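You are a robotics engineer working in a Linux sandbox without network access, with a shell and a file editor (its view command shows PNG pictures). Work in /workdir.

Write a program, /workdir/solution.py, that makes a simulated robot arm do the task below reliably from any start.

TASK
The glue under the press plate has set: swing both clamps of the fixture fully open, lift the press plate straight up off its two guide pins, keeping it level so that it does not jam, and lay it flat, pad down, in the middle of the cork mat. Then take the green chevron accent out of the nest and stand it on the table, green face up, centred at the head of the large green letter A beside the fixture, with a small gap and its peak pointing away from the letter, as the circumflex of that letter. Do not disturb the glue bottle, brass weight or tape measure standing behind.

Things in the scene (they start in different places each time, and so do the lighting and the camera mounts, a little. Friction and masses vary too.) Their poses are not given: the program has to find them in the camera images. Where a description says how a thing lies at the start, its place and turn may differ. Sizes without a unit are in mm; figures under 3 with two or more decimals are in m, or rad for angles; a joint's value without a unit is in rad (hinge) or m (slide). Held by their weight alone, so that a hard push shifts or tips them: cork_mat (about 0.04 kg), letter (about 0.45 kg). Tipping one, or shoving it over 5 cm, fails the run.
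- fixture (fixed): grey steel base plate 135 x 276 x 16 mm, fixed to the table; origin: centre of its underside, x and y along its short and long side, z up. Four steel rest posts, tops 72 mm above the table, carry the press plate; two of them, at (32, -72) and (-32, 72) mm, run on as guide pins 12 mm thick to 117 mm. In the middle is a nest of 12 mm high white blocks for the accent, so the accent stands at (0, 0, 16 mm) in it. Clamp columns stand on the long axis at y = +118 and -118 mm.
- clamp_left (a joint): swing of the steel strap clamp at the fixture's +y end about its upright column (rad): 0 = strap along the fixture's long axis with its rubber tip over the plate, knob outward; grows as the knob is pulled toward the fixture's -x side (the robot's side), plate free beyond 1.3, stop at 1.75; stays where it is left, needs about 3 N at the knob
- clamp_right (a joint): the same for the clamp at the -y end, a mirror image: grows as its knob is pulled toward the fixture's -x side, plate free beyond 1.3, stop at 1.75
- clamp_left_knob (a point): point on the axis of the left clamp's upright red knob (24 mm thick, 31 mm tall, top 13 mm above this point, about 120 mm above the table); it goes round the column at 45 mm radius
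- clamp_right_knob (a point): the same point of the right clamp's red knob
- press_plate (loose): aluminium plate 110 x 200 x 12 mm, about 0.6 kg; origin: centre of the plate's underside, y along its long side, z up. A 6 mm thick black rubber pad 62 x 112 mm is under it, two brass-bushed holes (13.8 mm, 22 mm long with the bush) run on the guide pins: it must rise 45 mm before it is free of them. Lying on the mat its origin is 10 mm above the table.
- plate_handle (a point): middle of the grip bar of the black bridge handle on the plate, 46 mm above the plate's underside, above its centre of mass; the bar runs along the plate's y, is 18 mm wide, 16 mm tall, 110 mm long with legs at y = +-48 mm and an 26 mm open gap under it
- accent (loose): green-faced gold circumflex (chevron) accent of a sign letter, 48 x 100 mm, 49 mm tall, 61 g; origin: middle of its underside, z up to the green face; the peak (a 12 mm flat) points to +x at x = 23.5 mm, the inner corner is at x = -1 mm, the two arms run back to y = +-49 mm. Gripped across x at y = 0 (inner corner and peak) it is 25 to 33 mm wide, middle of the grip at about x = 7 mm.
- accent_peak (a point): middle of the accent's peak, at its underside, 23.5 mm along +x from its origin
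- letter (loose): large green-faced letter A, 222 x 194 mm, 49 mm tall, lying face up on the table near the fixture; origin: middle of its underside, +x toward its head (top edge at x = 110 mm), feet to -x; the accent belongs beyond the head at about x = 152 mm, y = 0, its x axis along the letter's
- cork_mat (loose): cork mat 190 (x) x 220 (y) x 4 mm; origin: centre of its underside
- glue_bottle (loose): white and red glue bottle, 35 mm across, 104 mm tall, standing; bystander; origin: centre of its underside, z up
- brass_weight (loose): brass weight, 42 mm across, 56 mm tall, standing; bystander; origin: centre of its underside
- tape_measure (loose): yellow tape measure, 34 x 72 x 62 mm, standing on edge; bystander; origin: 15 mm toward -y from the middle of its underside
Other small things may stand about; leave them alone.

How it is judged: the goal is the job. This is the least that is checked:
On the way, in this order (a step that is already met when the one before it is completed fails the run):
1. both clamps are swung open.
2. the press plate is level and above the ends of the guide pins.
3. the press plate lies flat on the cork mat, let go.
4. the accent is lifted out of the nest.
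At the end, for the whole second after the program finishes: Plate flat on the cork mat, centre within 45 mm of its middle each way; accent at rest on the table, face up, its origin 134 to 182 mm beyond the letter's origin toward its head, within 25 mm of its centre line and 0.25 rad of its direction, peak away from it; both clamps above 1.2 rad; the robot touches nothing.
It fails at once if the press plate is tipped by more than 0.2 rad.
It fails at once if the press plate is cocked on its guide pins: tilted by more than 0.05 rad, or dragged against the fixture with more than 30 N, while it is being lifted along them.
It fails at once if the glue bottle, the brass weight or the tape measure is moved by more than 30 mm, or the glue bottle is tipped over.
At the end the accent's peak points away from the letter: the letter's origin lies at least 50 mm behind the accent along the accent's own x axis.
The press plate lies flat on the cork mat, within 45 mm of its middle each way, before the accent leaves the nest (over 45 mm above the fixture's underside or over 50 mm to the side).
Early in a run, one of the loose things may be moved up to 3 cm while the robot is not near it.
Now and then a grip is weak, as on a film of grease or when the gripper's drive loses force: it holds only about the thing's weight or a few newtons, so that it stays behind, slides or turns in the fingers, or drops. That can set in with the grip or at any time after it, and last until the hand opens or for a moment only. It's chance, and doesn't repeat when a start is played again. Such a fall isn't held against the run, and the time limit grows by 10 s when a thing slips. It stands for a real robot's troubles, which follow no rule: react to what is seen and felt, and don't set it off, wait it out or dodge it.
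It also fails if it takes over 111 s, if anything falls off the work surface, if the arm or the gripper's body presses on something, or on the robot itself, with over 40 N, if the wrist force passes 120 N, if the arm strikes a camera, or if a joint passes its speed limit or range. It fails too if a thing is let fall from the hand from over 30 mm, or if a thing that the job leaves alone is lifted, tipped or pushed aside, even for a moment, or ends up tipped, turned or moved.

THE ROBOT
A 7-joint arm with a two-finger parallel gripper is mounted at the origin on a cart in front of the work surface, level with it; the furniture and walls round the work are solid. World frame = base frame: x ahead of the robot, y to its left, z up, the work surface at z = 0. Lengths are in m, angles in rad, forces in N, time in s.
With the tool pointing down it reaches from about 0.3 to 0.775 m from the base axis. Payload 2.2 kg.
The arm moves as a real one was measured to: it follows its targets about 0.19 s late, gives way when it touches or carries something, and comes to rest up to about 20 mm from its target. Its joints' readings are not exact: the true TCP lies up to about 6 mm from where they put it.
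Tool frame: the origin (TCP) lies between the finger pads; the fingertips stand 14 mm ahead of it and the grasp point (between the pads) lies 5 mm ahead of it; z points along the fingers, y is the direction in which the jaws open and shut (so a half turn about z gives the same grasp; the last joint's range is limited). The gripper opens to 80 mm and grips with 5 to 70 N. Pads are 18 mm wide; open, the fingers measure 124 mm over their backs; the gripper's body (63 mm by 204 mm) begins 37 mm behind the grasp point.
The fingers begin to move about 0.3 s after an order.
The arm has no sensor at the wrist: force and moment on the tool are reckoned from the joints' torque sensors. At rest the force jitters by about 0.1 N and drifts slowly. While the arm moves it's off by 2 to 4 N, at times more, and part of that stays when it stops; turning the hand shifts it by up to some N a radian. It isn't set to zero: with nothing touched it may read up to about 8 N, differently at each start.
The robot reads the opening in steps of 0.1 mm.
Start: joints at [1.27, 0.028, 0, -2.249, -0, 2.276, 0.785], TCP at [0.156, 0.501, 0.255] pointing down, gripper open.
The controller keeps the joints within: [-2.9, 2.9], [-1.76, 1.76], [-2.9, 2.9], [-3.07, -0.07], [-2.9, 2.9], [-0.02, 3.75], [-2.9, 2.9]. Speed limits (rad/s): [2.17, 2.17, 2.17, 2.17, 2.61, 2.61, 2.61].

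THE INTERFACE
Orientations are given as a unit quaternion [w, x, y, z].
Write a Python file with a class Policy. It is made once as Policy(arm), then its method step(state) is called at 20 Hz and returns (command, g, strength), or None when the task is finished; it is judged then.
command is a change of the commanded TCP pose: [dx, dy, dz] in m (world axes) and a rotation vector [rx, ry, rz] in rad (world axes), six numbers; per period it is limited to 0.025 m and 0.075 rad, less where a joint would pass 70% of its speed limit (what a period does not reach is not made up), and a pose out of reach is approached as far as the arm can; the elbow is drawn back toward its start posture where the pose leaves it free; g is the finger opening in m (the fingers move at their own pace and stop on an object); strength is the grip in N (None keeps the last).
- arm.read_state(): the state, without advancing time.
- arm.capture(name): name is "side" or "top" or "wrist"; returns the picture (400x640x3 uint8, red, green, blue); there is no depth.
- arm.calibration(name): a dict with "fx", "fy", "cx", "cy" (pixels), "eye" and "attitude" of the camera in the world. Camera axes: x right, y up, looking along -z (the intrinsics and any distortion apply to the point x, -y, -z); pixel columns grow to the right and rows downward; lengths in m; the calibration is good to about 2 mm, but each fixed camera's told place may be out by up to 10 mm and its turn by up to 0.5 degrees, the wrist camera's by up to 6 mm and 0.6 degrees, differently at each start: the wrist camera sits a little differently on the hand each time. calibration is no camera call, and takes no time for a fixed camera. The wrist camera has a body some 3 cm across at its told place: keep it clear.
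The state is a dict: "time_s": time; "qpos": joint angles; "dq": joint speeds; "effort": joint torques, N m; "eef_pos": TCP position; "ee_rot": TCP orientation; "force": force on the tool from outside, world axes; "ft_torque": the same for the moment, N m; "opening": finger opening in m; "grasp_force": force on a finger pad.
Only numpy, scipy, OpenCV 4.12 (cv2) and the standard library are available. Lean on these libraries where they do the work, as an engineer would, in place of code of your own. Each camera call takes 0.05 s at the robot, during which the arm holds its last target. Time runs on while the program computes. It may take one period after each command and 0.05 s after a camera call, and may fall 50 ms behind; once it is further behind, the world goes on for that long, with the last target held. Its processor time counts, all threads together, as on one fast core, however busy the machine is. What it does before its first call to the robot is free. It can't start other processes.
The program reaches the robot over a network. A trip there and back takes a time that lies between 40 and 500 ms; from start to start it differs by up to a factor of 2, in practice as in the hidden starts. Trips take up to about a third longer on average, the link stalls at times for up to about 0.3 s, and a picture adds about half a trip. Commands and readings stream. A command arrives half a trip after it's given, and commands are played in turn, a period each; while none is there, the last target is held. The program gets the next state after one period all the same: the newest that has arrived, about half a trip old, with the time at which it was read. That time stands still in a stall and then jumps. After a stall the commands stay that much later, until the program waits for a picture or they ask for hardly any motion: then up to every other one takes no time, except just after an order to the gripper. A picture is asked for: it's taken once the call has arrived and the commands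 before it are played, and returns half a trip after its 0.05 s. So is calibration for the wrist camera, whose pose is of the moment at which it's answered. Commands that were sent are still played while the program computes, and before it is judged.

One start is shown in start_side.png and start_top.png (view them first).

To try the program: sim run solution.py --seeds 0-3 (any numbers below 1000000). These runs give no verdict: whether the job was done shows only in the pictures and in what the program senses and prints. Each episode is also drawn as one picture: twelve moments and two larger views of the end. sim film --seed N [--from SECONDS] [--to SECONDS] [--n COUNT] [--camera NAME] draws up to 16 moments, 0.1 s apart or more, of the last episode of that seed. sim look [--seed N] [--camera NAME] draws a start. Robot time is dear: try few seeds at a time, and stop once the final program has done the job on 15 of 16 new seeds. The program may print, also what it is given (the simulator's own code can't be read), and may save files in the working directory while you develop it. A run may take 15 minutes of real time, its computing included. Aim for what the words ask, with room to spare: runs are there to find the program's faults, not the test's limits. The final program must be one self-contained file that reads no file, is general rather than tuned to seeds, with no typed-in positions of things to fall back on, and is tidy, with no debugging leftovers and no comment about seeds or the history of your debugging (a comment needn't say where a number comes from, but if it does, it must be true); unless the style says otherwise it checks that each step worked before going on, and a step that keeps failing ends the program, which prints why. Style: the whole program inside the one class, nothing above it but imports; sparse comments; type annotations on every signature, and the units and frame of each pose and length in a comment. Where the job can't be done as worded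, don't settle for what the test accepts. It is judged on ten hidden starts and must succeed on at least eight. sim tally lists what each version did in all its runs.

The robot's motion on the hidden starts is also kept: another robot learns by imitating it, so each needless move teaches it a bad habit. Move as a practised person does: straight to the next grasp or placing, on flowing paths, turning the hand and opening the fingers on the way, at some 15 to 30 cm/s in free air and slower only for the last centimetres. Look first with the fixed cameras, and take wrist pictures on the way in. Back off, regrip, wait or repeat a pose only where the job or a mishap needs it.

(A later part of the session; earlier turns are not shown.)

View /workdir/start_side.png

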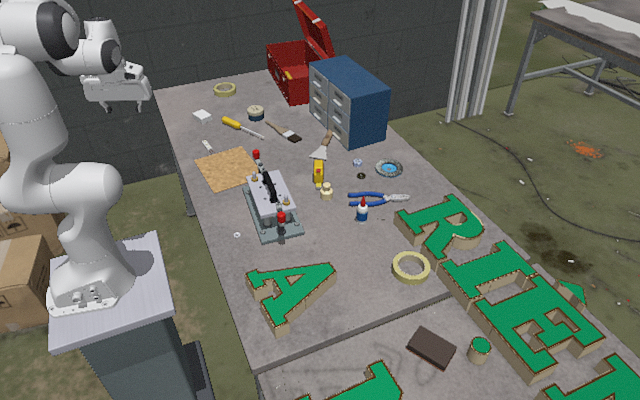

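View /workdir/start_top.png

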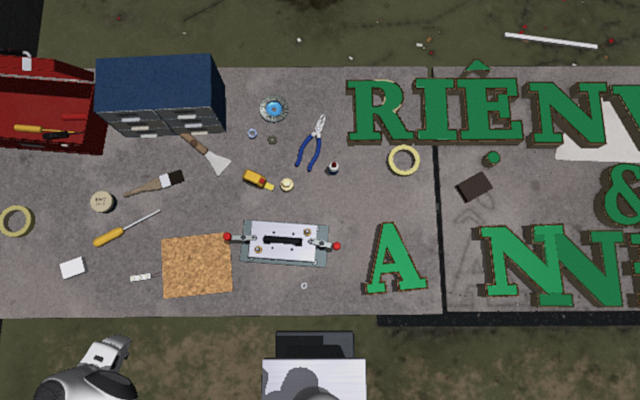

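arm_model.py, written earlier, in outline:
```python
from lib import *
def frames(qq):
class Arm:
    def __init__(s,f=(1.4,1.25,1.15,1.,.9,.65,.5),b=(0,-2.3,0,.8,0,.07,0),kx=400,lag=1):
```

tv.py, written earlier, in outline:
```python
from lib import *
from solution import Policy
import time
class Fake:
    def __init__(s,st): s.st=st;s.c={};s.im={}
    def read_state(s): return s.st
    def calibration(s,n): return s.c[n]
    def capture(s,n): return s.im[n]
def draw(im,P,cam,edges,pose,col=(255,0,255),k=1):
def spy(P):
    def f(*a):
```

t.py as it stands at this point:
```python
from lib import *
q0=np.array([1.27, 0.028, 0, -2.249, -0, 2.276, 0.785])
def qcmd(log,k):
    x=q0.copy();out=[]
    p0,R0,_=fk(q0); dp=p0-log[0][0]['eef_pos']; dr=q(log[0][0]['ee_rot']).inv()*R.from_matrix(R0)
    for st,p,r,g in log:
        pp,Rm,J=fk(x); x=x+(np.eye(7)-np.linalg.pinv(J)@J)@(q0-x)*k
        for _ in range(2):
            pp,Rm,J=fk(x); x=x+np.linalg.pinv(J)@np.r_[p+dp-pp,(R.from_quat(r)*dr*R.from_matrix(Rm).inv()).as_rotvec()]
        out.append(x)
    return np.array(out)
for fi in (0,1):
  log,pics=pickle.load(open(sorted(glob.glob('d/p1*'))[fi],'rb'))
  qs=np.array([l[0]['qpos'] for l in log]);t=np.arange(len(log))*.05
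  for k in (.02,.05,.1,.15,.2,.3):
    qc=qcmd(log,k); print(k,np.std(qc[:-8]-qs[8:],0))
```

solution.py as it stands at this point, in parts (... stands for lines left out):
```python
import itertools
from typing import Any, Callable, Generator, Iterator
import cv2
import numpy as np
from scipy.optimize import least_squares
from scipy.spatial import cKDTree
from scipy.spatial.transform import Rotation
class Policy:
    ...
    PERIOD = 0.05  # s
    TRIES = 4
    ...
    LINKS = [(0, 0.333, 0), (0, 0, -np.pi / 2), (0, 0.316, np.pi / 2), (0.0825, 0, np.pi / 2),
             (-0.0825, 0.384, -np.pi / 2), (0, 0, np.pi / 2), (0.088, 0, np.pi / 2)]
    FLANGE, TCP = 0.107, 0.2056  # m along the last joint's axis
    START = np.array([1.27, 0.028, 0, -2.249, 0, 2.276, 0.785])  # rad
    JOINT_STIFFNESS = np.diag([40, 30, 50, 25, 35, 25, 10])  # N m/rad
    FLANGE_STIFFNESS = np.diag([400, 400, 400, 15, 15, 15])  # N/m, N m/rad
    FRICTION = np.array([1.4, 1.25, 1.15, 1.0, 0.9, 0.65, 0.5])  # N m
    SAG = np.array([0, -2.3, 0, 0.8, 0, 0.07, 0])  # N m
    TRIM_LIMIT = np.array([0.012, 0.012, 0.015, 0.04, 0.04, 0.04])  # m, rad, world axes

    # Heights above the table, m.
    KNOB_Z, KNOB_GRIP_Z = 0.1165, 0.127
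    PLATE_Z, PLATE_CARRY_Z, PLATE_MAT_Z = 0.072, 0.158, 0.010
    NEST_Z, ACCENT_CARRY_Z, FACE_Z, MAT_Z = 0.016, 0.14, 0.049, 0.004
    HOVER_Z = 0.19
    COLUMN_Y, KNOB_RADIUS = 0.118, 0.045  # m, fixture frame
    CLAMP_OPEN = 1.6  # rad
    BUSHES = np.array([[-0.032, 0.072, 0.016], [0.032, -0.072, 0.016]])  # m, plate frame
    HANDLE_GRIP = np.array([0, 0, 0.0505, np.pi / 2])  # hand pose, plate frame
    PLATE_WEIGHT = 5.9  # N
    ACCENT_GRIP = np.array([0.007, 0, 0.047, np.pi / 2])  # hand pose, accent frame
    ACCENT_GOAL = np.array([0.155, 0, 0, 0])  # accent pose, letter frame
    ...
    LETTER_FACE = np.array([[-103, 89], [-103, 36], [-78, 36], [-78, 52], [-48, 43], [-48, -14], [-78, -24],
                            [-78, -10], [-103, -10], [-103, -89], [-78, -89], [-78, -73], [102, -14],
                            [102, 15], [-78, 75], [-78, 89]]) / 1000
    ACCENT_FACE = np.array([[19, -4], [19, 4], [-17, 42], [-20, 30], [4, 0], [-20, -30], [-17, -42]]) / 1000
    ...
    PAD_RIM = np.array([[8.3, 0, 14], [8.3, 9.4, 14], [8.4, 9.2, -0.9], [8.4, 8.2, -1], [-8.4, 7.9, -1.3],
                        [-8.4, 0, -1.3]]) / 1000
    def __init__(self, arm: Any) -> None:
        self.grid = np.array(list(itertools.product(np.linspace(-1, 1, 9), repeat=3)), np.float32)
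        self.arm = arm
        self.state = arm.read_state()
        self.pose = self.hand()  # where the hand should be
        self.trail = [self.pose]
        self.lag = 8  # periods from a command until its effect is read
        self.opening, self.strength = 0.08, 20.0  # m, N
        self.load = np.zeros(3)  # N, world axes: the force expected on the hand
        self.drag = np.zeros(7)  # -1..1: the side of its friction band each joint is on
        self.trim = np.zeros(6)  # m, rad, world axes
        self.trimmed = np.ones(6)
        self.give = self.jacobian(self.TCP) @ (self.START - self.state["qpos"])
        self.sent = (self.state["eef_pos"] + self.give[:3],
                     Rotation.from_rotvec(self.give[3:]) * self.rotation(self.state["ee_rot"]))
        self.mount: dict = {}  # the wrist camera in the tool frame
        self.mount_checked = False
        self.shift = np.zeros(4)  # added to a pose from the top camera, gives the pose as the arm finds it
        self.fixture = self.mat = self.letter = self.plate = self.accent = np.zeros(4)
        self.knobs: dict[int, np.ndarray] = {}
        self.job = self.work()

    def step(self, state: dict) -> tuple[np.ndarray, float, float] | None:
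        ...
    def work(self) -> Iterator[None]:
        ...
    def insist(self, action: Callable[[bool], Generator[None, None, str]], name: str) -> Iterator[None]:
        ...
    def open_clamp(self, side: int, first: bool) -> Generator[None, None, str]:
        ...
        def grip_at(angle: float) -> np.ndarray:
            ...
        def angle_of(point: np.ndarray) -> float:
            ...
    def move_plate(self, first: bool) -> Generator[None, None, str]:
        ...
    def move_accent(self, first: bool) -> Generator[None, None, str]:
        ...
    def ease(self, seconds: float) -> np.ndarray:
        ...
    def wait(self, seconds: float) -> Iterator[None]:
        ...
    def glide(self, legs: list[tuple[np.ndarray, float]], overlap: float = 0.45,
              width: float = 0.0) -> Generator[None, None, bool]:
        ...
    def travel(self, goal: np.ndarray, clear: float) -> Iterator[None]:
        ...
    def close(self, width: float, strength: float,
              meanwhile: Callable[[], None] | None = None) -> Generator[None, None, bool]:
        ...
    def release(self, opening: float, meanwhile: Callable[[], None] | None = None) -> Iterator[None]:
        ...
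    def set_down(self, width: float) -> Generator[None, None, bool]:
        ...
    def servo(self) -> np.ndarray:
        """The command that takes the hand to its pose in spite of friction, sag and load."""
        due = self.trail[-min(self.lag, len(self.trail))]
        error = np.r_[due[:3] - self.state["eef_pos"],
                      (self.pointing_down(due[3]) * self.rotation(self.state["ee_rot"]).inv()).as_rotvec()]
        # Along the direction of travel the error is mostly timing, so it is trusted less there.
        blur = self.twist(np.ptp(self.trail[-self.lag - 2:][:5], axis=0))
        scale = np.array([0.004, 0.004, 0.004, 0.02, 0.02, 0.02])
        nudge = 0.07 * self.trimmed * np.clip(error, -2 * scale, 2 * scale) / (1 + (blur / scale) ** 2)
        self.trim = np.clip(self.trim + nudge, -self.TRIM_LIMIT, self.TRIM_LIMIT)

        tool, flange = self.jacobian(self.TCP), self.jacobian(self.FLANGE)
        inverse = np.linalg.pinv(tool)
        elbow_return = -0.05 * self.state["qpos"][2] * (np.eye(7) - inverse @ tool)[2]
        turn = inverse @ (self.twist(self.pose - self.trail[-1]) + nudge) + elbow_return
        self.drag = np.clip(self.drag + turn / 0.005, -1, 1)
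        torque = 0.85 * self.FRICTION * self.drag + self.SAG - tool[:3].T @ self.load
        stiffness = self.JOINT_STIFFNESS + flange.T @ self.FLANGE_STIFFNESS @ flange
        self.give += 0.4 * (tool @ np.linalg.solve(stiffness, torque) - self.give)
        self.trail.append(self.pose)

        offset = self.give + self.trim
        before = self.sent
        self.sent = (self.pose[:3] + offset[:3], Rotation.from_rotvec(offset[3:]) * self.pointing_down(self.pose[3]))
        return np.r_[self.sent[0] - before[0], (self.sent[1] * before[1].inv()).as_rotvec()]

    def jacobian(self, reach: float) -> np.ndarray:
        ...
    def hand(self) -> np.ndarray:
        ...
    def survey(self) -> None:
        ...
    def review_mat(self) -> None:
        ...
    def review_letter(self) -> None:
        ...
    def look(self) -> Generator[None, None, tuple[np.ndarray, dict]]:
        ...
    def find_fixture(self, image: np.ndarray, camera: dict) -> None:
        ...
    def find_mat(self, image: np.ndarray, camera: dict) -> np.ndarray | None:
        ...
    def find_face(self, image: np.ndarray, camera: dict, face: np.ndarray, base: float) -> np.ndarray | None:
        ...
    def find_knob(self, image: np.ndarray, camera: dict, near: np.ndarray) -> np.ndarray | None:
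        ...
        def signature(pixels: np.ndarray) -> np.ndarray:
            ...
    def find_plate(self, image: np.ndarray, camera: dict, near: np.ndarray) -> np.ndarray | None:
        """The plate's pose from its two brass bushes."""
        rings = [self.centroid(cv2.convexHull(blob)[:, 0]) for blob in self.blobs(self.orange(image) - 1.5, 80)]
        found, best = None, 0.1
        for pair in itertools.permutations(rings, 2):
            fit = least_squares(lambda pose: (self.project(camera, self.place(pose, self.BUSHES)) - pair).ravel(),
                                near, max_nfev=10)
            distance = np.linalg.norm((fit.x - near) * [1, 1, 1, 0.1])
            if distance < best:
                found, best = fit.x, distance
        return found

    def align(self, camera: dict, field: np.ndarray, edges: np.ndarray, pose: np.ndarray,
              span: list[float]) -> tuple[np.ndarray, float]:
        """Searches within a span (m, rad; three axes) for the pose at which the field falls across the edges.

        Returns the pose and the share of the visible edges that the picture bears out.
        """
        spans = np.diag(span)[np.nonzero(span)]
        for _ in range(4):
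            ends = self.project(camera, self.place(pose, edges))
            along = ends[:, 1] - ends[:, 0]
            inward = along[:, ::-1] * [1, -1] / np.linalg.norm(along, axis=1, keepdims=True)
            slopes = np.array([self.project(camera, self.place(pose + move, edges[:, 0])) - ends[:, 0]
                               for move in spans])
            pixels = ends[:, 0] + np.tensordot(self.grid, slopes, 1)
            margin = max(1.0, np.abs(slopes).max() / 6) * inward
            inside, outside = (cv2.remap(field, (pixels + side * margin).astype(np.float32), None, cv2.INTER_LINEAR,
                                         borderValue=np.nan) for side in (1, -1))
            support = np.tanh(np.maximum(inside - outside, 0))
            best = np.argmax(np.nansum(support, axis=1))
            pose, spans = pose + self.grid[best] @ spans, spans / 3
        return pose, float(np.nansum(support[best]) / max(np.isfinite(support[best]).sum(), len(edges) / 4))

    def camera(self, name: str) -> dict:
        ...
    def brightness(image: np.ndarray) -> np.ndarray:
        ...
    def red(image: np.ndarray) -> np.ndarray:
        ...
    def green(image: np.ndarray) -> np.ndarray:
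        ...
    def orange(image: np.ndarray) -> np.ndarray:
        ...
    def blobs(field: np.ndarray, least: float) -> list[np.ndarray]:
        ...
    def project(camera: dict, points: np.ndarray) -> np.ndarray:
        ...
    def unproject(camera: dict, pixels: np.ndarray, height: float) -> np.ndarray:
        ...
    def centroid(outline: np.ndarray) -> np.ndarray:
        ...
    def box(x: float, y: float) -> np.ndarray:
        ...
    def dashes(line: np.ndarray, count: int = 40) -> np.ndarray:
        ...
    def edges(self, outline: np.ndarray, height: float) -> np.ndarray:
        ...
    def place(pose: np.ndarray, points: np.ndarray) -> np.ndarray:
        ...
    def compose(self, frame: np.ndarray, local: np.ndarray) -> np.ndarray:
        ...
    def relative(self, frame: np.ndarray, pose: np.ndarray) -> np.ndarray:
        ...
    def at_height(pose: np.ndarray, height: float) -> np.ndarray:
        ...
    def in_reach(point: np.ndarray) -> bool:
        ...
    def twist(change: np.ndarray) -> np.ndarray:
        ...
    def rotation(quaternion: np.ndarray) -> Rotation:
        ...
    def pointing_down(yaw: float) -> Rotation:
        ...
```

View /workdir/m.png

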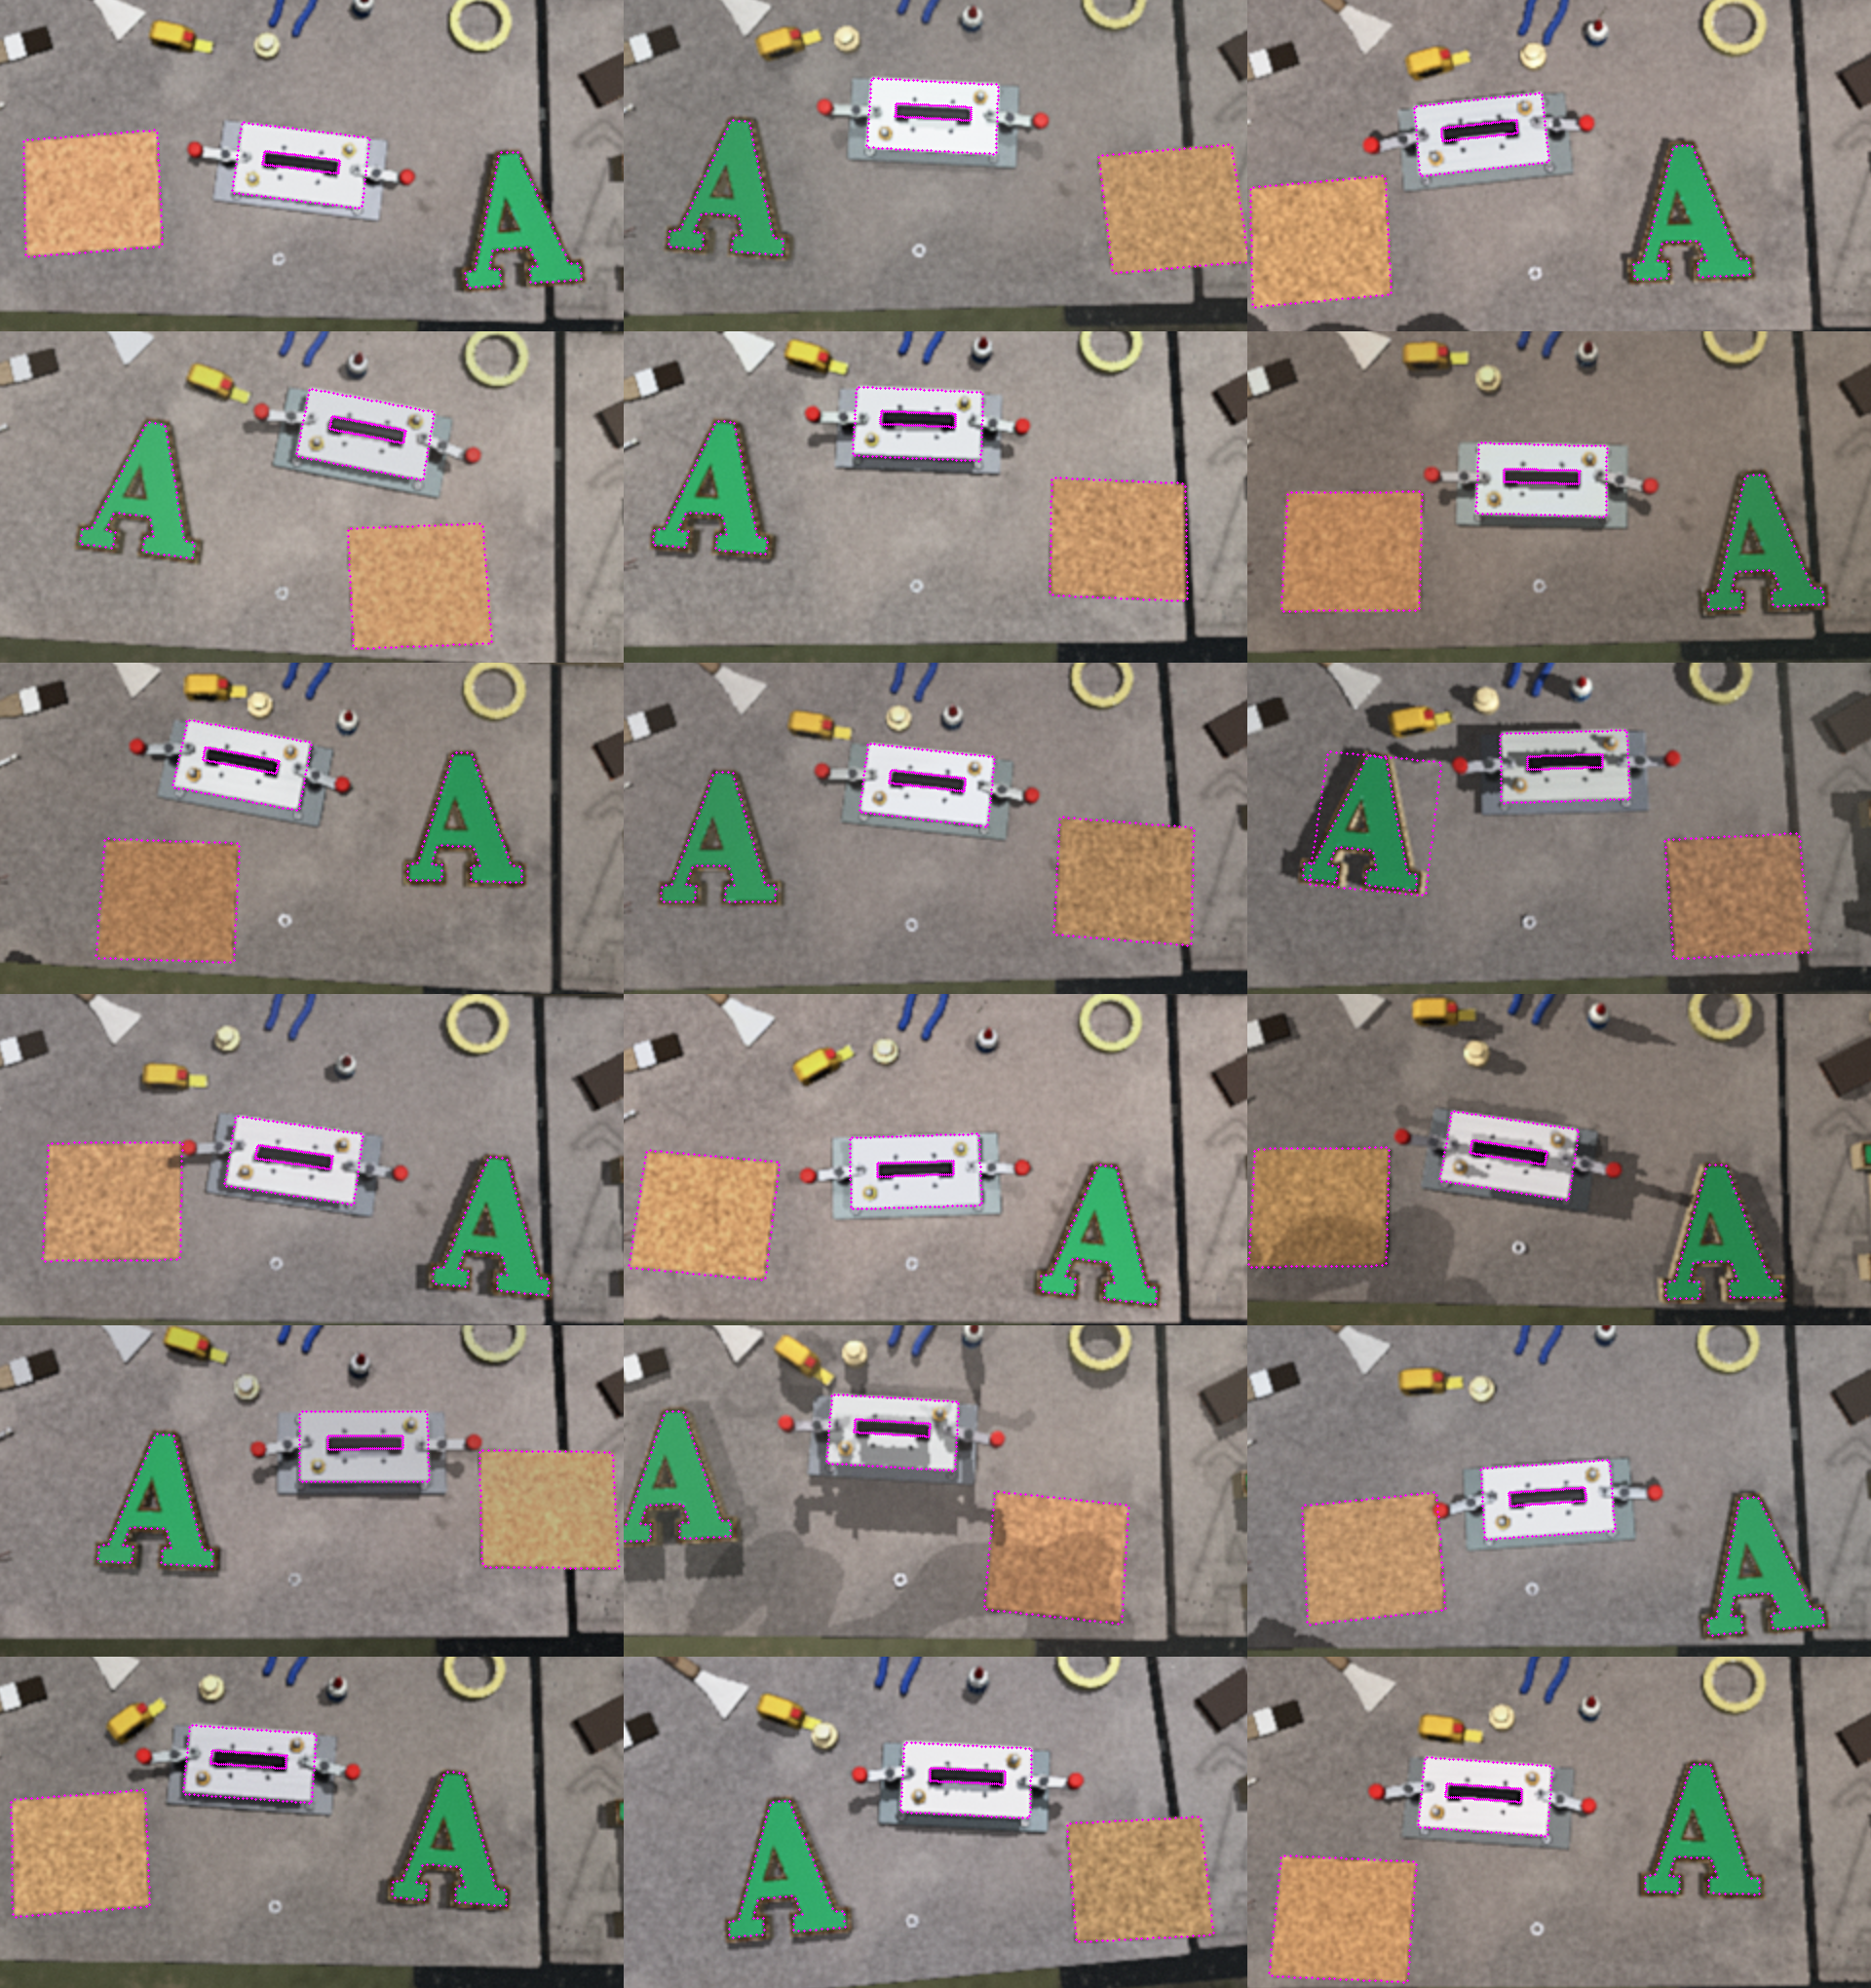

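```bash
cd /workdir; cat > ts.py <<'E'
from arm_model import *
from solution import Policy
import sys
class Fake:
    def __init__(s,st): s.st=st
    def read_state(s): return s.st
def run(seed,x,y,delay,fs,mass,fn=None):
    A=Arm(f=np.array((1.4,1.25,1.15,1.,.9,.65,.5))*fs);st=dict(A.step(np.zeros(6)),opening=.08);P=Policy(Fake(st));P.lag=8;marks=[];out=[]
    def job():
        yield from P.travel(np.array([x,y+.163,.19,.8]),.19);yield from P.wait(.2)
        yield from P.glide([(np.array([x,y+.163,.127,.8]),.1)]);yield from P.wait(.5);marks.append(len(out))
        yield from P.glide([(np.array([x-.045,y+.118,.127,2.3]),.1)]);yield from P.wait(.6)
        yield from P.travel(np.array([x,y-.163,.19,2.3]),.19);yield from P.wait(.2)
        yield from P.glide([(np.array([x,y-.163,.127,2.3]),.1)]);yield from P.wait(.5);marks.append(len(out))
        yield from P.glide([(np.array([x-.045,y-.118,.127,.8]),.1)]);yield from P.wait(.6)
        yield from P.travel(np.array([x,y,.2,1.57]),.19);yield from P.wait(.2)
        yield from P.glide([(np.array([x,y,.122,1.57]),.1)]);yield from P.wait(.6);marks.append(len(out))
        P.load=np.array([0,0,-5.9]);A.pend=True
        yield from P.glide([(np.array([x,y,.21,1.57]),.055),(np.array([.45,-.3,.21,1.57]),.18),(np.array([.45,-.3,.06,1.57]),.12)],.2);yield from P.wait(.6)
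    P.job=job();Q=[st]*delay;A.pend=False;z0=None
    while 1:
        r=P.step(Q.pop(0))
        if r is None:break
        if A.pend:
            z=Q[-1]['eef_pos'][2];z0=z0 or z;A.F=np.array([0,0,-min(mass*9.81,A.F[2]*-1+1.5)])
        s=dict(A.step(r[0]),opening=.08);Q.append(s);out.append((P.pose.copy(),s,r[0]))
    ref=np.array([o[0] for o in out]);t=np.arange(len(out));d=np.array([np.interp(t-2.4,t,ref[:,k]) for k in range(4)]).T
    e=(np.array([o[1]['eef_pos'] for o in out])-d[:,:3])*1000
    er=np.array([(q(o[1]['ee_rot'])*Policy.pointing_down(w).inv()).as_rotvec() for o,w in zip(out,d[:,3])])
    m=marks[2];print(x,y,delay,fs,mass,[e[k].round(1) for k in marks],er[m].round(3),'lift tilt',abs(er[m:m+22,:2]).max(0).round(3),'xy',abs(e[m:m+22,:2]-e[m,:2]).max(0).round(1),'end',e[-1].round(1),abs(np.array([o[2] for o in out])).max(0).round(3))
    if fn:plot([('ref',t*.05,list(ref[:,:3].T)),('e',t*.05,list(e.T)),('er',t*.05,list(np.clip(er,-.04,.04).T)),('cmd',t*.05,list(np.array([o[2][:3] for o in out]).T))],fn,H=300)
run(0,.55,.03,6,1,.6,'m.png');run(0,.48,.1,5,1.2,.7);run(0,.63,-.07,8,.8,.5);run(0,.6,.1,7,1.2,.5)
E
python3 ts.py; cat > t.py <<'E'
from tv import *
import cProfile
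cv2.setNumThreads(1)
log,pics=pickle.load(open(sorted(glob.glob('d/p1*'))[0],'rb'))
n,im,c,a,b,d=[p for p in pics if p[0]=='wrist'][7]
F=Fake(d);F.c={'top':pics[0][2],'wrist':c};F.im={'top':pics[0][1],'wrist':im};P=Policy(F);t=time.process_time();cProfile.run('P.survey()',sort='tottime');print(time.process_time()-t)
cv2.imwrite('m0.png',np.hstack([np.clip(P.orange(im)*50,0,255),(P.orange(im)>2.5)*255]).astype(np.uint8))
E
python3 t.py | cut -c1-150| (head -16; tail -1)
```

View /workdir/m.png

View /workdir/m0.png

```text
0.55 0.03 6 1 0.6 [array([-0.6, -0.1, -4.5]), array([-0.3,  0.5, -5.8]), array([-1.4,  1. , -4.7])] [-0.003  0.001  0.001] lift tilt [0.006 0.003] xy [3.  2.2] end [ 5.  -3.3 -1.8] [0.012 0.014 0.009 0.01  0.008 0.066]
0.48 0.1 5 1.2 0.7 [array([-0.6, -0.6, -3. ]), array([-1.8,  0.4, -5.1]), array([-2.2,  0.2, -3.8])] [-0.004  0.006  0.004] lift tilt [0.01  0.006] xy [3.9 2.1] end [ 3.6 -2.1  0.2] [0.012 0.014 0.009 0.009 0.007 0.066]
0.63 -0.07 8 0.8 0.5 [array([-0.7,  0. , -6.9]), array([ 1.1, -0.2, -6.1]), array([ 3. ,  0.3, -6.5])] [-0.006 -0.005  0.009] lift tilt [0.006 0.007] xy [5.1 0.5] end [ 5.2 -3.5 -1.6] [0.012 0.015 0.009 0.011 0.006 0.066]
0.6 0.1 7 1.2 0.5 [array([ 1.4,  0.7, -5. ]), array([-1.2, -0.7, -6. ]), array([-0.3,  0.2, -4.6])] [-0.008  0.002  0.001] lift tilt [0.009 0.013] xy [3.2 0.5] end [ 5.5 -4.3 -0.7] [0.014 0.014 0.009 0.009 0.007 0.066]
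         7556 function calls in 0.273 seconds

   Ordered by: internal time

   ncalls  tottime  percall  cumtime  percall filename:lineno(function)
        3    0.068    0.023    0.162    0.054 solution.py:436(align)
       24    0.041    0.002    0.041    0.002 {remap}
        3    0.033    0.011    0.033    0.011 {split}
       61    0.022    0.000    0.022    0.000 {method 'astype' of 'numpy.ndarray' objects}
       12    0.020    0.002    0.020    0.002 numeric.py:1002(tensordot)
       36    0.007    0.000    0.058    0.002 solution.py:451(<genexpr>)
      154    0.007    0.000    0.008    0.000 _index_tricks_impl.py:344(__getitem__)
       48    0.007    0.000    0.007    0.000 solution.py:492(project)
        1    0.006    0.006    0.006    0.006 {method 'partition' of 'numpy.ndarray' objects}
        1    0.005    0.005    0.018    0.018 solution.py:469(red)
        1    0.005    0.005    0.119    0.119 solution.py:353(find_fixture)
0.49833967899999987
```

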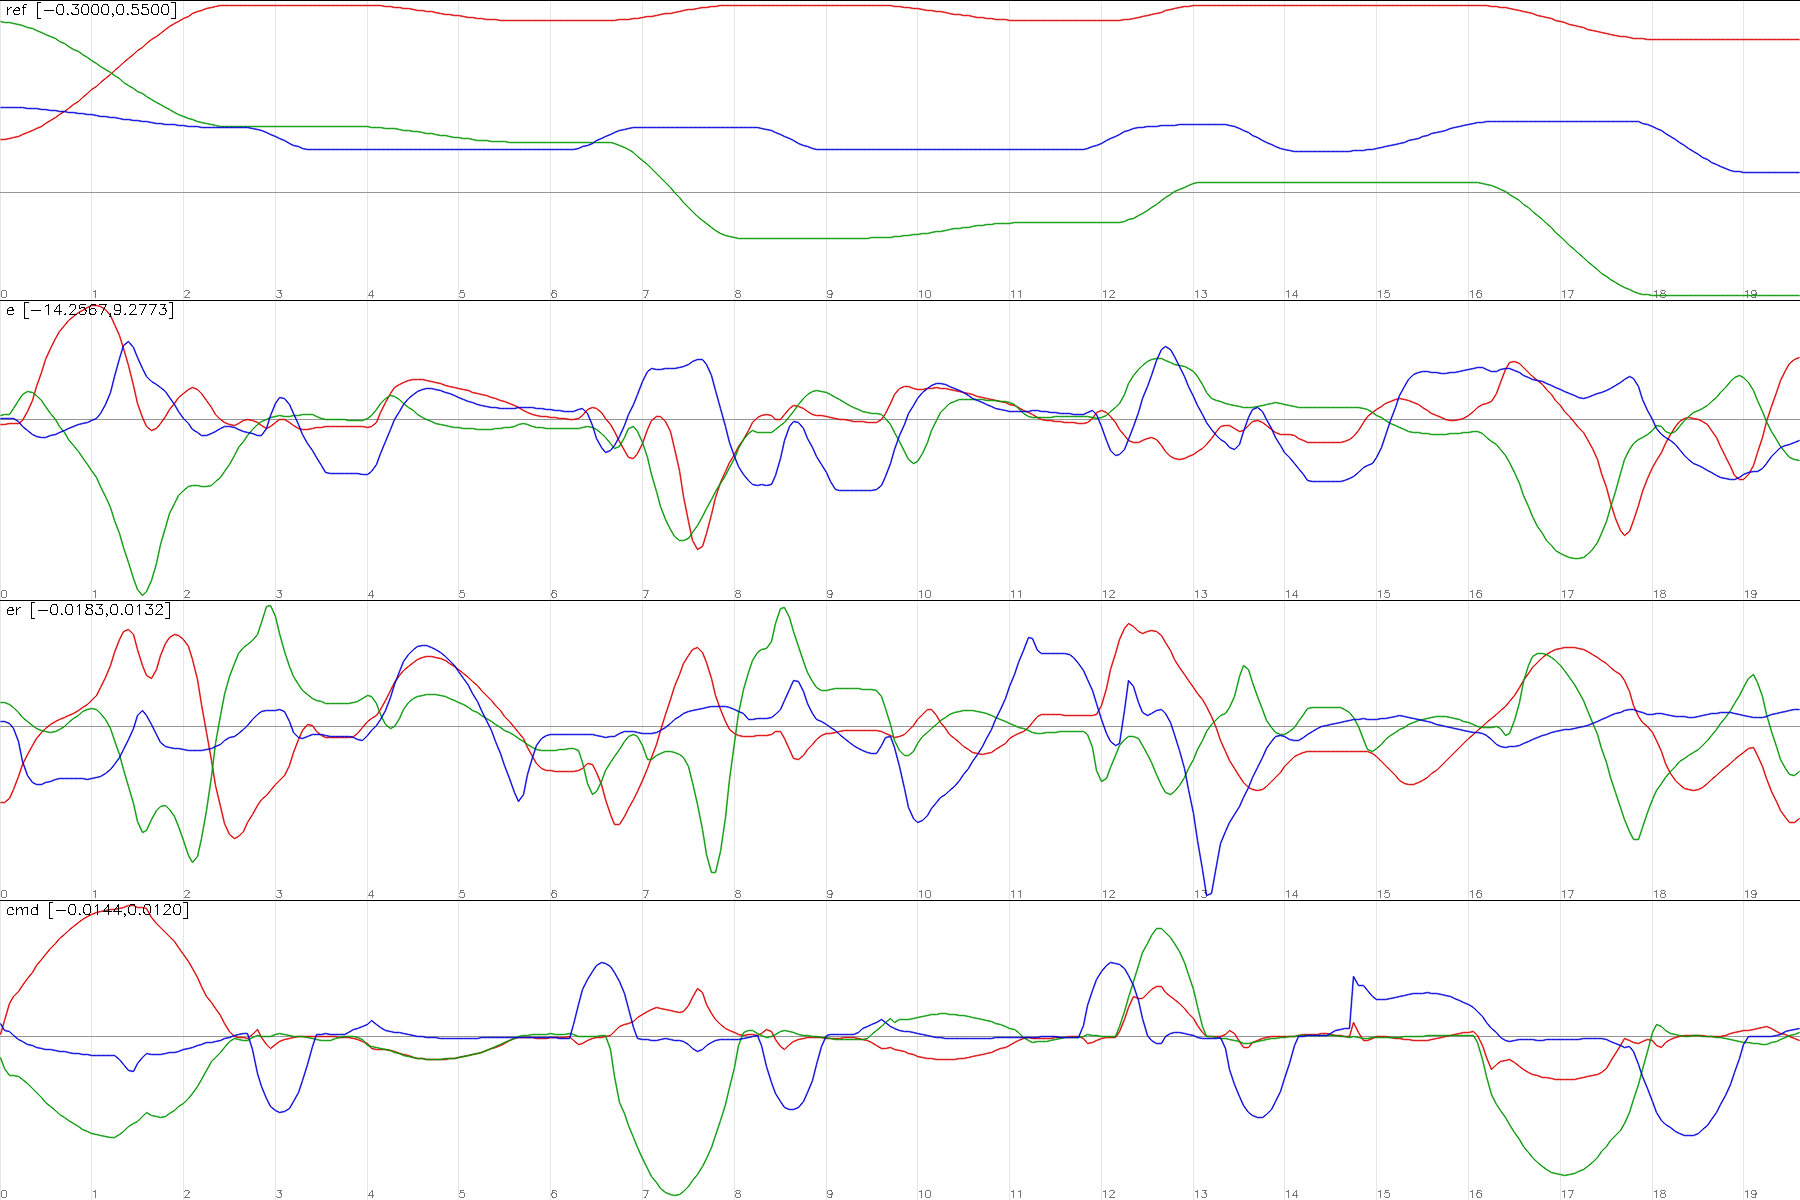

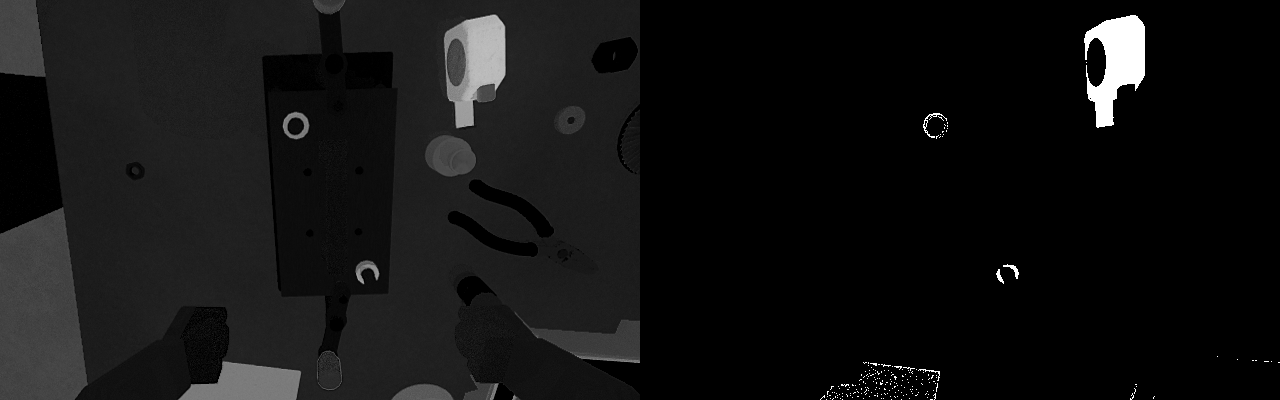

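```bash
cd /workdir; python3 - <<'E'
s=open('solution.py').read()
def rep(a,b):
    global s
    assert s.count(a)==1,a
    s=s.replace(a,b)
rep("""        torque = 0.85 * self.FRICTION * self.drag + self.SAG - tool[:3].T @ self.load
""","""        acceleration = (self.pose - 2 * self.trail[-1] + self.trail[-2])[:3] / self.PERIOD ** 2
        torque = 0.85 * self.FRICTION * self.drag + self.SAG + tool[:3].T @ (self.MASS * acceleration - self.load)
""")
rep("self.trail = [self.pose]","self.trail = [self.pose, self.pose]")
rep("    TRIM_LIMIT","    MASS = 4.0  # kg, as felt at the hand\n    TRIM_LIMIT")
rep("""        self.grid = np.array(list(itertools.product(np.linspace(-1, 1, 9), repeat=3)), np.float32)
""","""        cv2.setNumThreads(1)
        self.grid = np.array(list(itertools.product(np.linspace(-1, 1, 7), repeat=3)), np.float32)
""")
rep("""            pixels = ends[:, 0] + np.tensordot(self.grid, slopes, 1)
            margin = max(1.0, np.abs(slopes).max() / 6) * inward
            inside, outside = (cv2.remap(field, (pixels + side * margin).astype(np.float32), None, cv2.INTER_LINEAR,
                                         borderValue=np.nan) for side in (1, -1))
""","""            moves = np.einsum("gk,kni->gni", self.grid, slopes.astype(np.float32))
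            margin = max(1.0, np.abs(slopes).max() / 5) * inward
            inside, outside = (cv2.remap(field, moves + np.float32(ends[:, 0] + side * margin), None,
                                         cv2.INTER_LINEAR, borderValue=np.nan) for side in (1, -1))
""")
a=s.index('        rings = [self.centroid');b=s.index('    def align')
s=s[:a]+'''        field, rings = self.orange(image), []
        for blob in self.blobs(field - np.median(field[::8, ::8]), 60):
            hull = cv2.convexHull(blob)[:, 0]
            rim = self.unproject(camera, hull, near[2] + self.BUSHES[0, 2])[:, :2].astype(np.float32)
            if 0.012 < np.sqrt(cv2.contourArea(rim)) < 0.028 and 2 * cv2.minEnclosingCircle(rim)[1] < 0.038:
                rings.append(self.centroid(hull))
        expected = self.project(camera, self.place(near, self.BUSHES))
        for pair in sorted(itertools.permutations(rings, 2), key=lambda pair: np.linalg.norm(pair - expected))[:3]:
            pose = least_squares(lambda pose: (self.project(camera, self.place(pose, self.BUSHES)) - pair).ravel(),
                                 near, max_nfev=10).x
            across = self.place(pose, np.array([[0, 0, 0.054], [0.04, 0, 0.012], [-0.04, 0, 0.012]]))
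            columns, rows = np.clip(self.project(camera, across), 0, [639, 399]).astype(int).T
            handle, *deck = image[rows, columns].mean(axis=1)
            if -0.01 < pose[2] < 0.14 and handle < 0.6 * min(deck):
                return pose
        return None

'''+s[b:]
rep("from its two brass bushes.","from its two brass bushes, with the dark handle between them.")
open('solution.py','w').write(s)
E
for m in 3 5 7; do sed -i "s/MASS = [0-9.]*/MASS = $m.0/" solution.py; echo $m; python3 ts.py; done; python3 tv.py | tail -26
```

```text
3
0.55 0.03 6 1 0.6 [array([ 0.6,  0.2, -2. ]), array([ 1. , -0.9, -3.1]), array([-0.4,  0.4, -2.2])] [-0.003 -0.003  0.   ] lift tilt [0.006 0.003] xy [0.9 0.8] end [ 4.6 -3.2 -2.1] [0.012 0.014 0.009 0.009 0.007 0.066]
0.48 0.1 5 1.2 0.7 [array([ 0.3, -0.2, -0.6]), array([-1.5,  0.4, -2.8]), array([-1.1,  0.7, -1.3])] [-0.002  0.002  0.007] lift tilt [0.01  0.002] xy [1.7 2.3] end [ 3.5 -2.2 -0.3] [0.012 0.014 0.009 0.008 0.006 0.067]
0.63 -0.07 8 0.8 0.5 [array([ 0.6, -0. , -4.4]), array([ 2.5, -0.1, -3.6]), array([ 3.5,  2.1, -5.6])] [-0.006 -0.005  0.011] lift tilt [0.006 0.008] xy [5.7 2.3] end [ 4.7 -3.5 -1.7] [0.012 0.014 0.009 0.011 0.007 0.066]
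0.6 0.1 7 1.2 0.5 [array([ 1.9,  0.8, -2.7]), array([-0.5, -0.4, -2.3]), array([ 0.2,  1.6, -1.7])] [-0.008 -0.001  0.003] lift tilt [0.008 0.011] xy [2.  0.5] end [ 4.5 -3.7 -1.1] [0.014 0.014 0.009 0.008 0.006 0.066]
5
0.55 0.03 6 1 0.6 [array([ 1.5,  0.4, -0.3]), array([ 1.5, -1.6, -1.6]), array([ 0.5,  0.4, -0.5])] [-0.003 -0.006 -0.001] lift tilt [0.006 0.006] xy [1.9 0.9] end [ 4.2 -3.  -2.1] [0.012 0.014 0.009 0.009 0.007 0.066]
0.48 0.1 5 1.2 0.7 [array([0.9, 0. , 0.9]), array([-1.3,  0.3, -1.3]), array([-0.2,  0.6,  0.3])] [-0.003 -0.002  0.008] lift tilt [0.01  0.002] xy [1.4 1.7] end [ 3.4 -2.2 -0.5] [0.012 0.014 0.009 0.008 0.007 0.067]
0.63 -0.07 8 0.8 0.5 [array([ 1.5, -0.1, -2.6]), array([ 1.8, -0.9, -2.9]), array([ 3.9,  2.6, -3.6])] [-0.006 -0.008  0.011] lift tilt [0.006 0.01 ] xy [6.5 2.8] end [ 4.2 -3.4 -1.7] [0.012 0.014 0.009 0.01  0.008 0.066]
0.6 0.1 7 1.2 0.5 [array([ 2.5,  1. , -0.9]), array([ 0.2, -0.4, -0.9]), array([0.6, 2.7, 0.2])] [-0.006 -0.004  0.003] lift tilt [0.007 0.009] xy [2.7 2.1] end [ 3.1 -3.4 -1.1] [0.014 0.014 0.009 0.008 0.007 0.066]
7
0.55 0.03 6 1 0.6 [array([1.3, 0.2, 0.4]), array([ 1.1, -1.6, -1. ]), array([ 0.7,  0.8, -0.5])] [-0.003 -0.006 -0.   ] lift tilt [0.006 0.006] xy [3.1 0.9] end [ 3.7 -2.9 -2.1] [0.012 0.014 0.008 0.009 0.007 0.066]
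0.48 0.1 5 1.2 0.7 [array([1.3, 0.1, 2.3]), array([-0.8,  0.1, -0.4]), array([0.2, 0.5, 0.8])] [-0.004 -0.003  0.01 ] lift tilt [0.009 0.003] xy [2.3 1.7] end [ 3.3 -2.1 -0.8] [0.012 0.014 0.008 0.007 0.007 0.067]
0.63 -0.07 8 0.8 0.5 [array([ 2. , -0.1, -1.5]), array([ 1.1, -2.2, -2.2]), array([ 3. ,  3.1, -2.9])] [-0.006 -0.007  0.01 ] lift tilt [0.006 0.009] xy [5.9 3.6] end [ 2.5 -2.7 -1.5] [0.012 0.014 0.008 0.01  0.009 0.066]
0.6 0.1 7 1.2 0.5 [array([2.4, 0.9, 0. ]), array([ 1.5, -1.2, -0.9]), array([0.4, 3.5, 0. ])] [-0.005 -0.004  0.004] lift tilt [0.007 0.009] xy [2.4 4.2] end [ 2.4 -3.3 -1.4] [0.014 0.014 0.008 0.008 0.007 0.066]
29 0.099 [0.92, 0.89, 0.98] [0.5188 0.0238 0.     0.0673] [0.21, 0.1] 0.1 0.08
30 0.094 [0.89, 0.91, 0.98] [ 0.6239  0.1023  0.     -0.0687] [0.13, 0.19] 0.08 -0.08
31 0.11 [0.9, 0.93, 0.98] [ 0.5978 -0.0425  0.     -0.0503] [0.13, -0.03] 0.05 0.08
32 0.097 [0.93, 0.93, 0.98] [ 0.5722  0.1199  0.     -0.0708] [0.19, 0.19] -0.04 -0.02
0 0 [ 0.0781 -0.0109 -0.0745] 0.93 0.01
0 1 [ 0.0781 -0.0109 -0.0746] 0.97 [0.5775 0.1987 0.1213] 0.028
0 2 [ 0.078  -0.0109 -0.0745] 0.94 [0.5764 0.2015 0.1234] 0.021
0 3 [ 0.0781 -0.0109 -0.0745] 0.97 [0.5777 0.1999 0.1225] 0.019
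0 4 [ 0.0781 -0.0109 -0.0745] 0.94 [ 0.6145 -0.1234  0.1231] 0.02
0 5 [ 0.0781 -0.0109 -0.0745] 0.98 [ 0.6144 -0.1234  0.122 ] 0.02
0 6 [ 0.0781 -0.0109 -0.0745] 0.98 [0.6023 0.0386 0.0762 0.1701] [0.5888 0.0515 0.     0.1378] 0.019
0 7 [ 0.0781 -0.0109 -0.0746] 0.95 [0.6027 0.0338 0.077  0.1651] [0.5888 0.0515 0.     0.1378] 0.02
0 8 [ 0.078  -0.0109 -0.0745] 0.96 0.011
0 9 [ 0.0781 -0.0109 -0.0745] 0.97 0.011
0 10 [ 0.0784 -0.0109 -0.0748] 0.98 0.011
1 0 [ 0.0802 -0.0156 -0.0759] 0.84 0.01
1 1 [ 0.0804 -0.0156 -0.0758] 0.88 [0.515  0.1503 0.1194] 0.021
1 2 [ 0.0804 -0.0156 -0.0758] 0.87 [0.5138 0.1536 0.1215] 0.018
1 3 [ 0.0806 -0.0155 -0.076 ] 0.94 [0.5141 0.1538 0.1212] 0.018
1 4 [ 0.0805 -0.0156 -0.076 ] 0.87 [ 0.4711 -0.1708  0.1207] 0.02
1 5 [ 0.0804 -0.0156 -0.0757] 0.89 [ 0.4706 -0.1711  0.1211] 0.021
1 6 [ 0.0806 -0.0155 -0.076 ] 0.87 [ 0.4993 -0.0101  0.0753 -0.0911] [ 0.5027 -0.0055  0.     -0.121 ] 0.02
1 7 [ 0.0805 -0.0156 -0.0759] 0.87 [ 0.4997 -0.0151  0.0756 -0.0974] [ 0.5027 -0.0055  0.     -0.121 ] 0.02
1 8 [ 0.0804 -0.0156 -0.0758] 0.91 0.011
1 9 [ 0.0805 -0.0155 -0.0759] 0.87 0.009
1 10 [ 0.0809 -0.0156 -0.0762] 0.98 0.009
```

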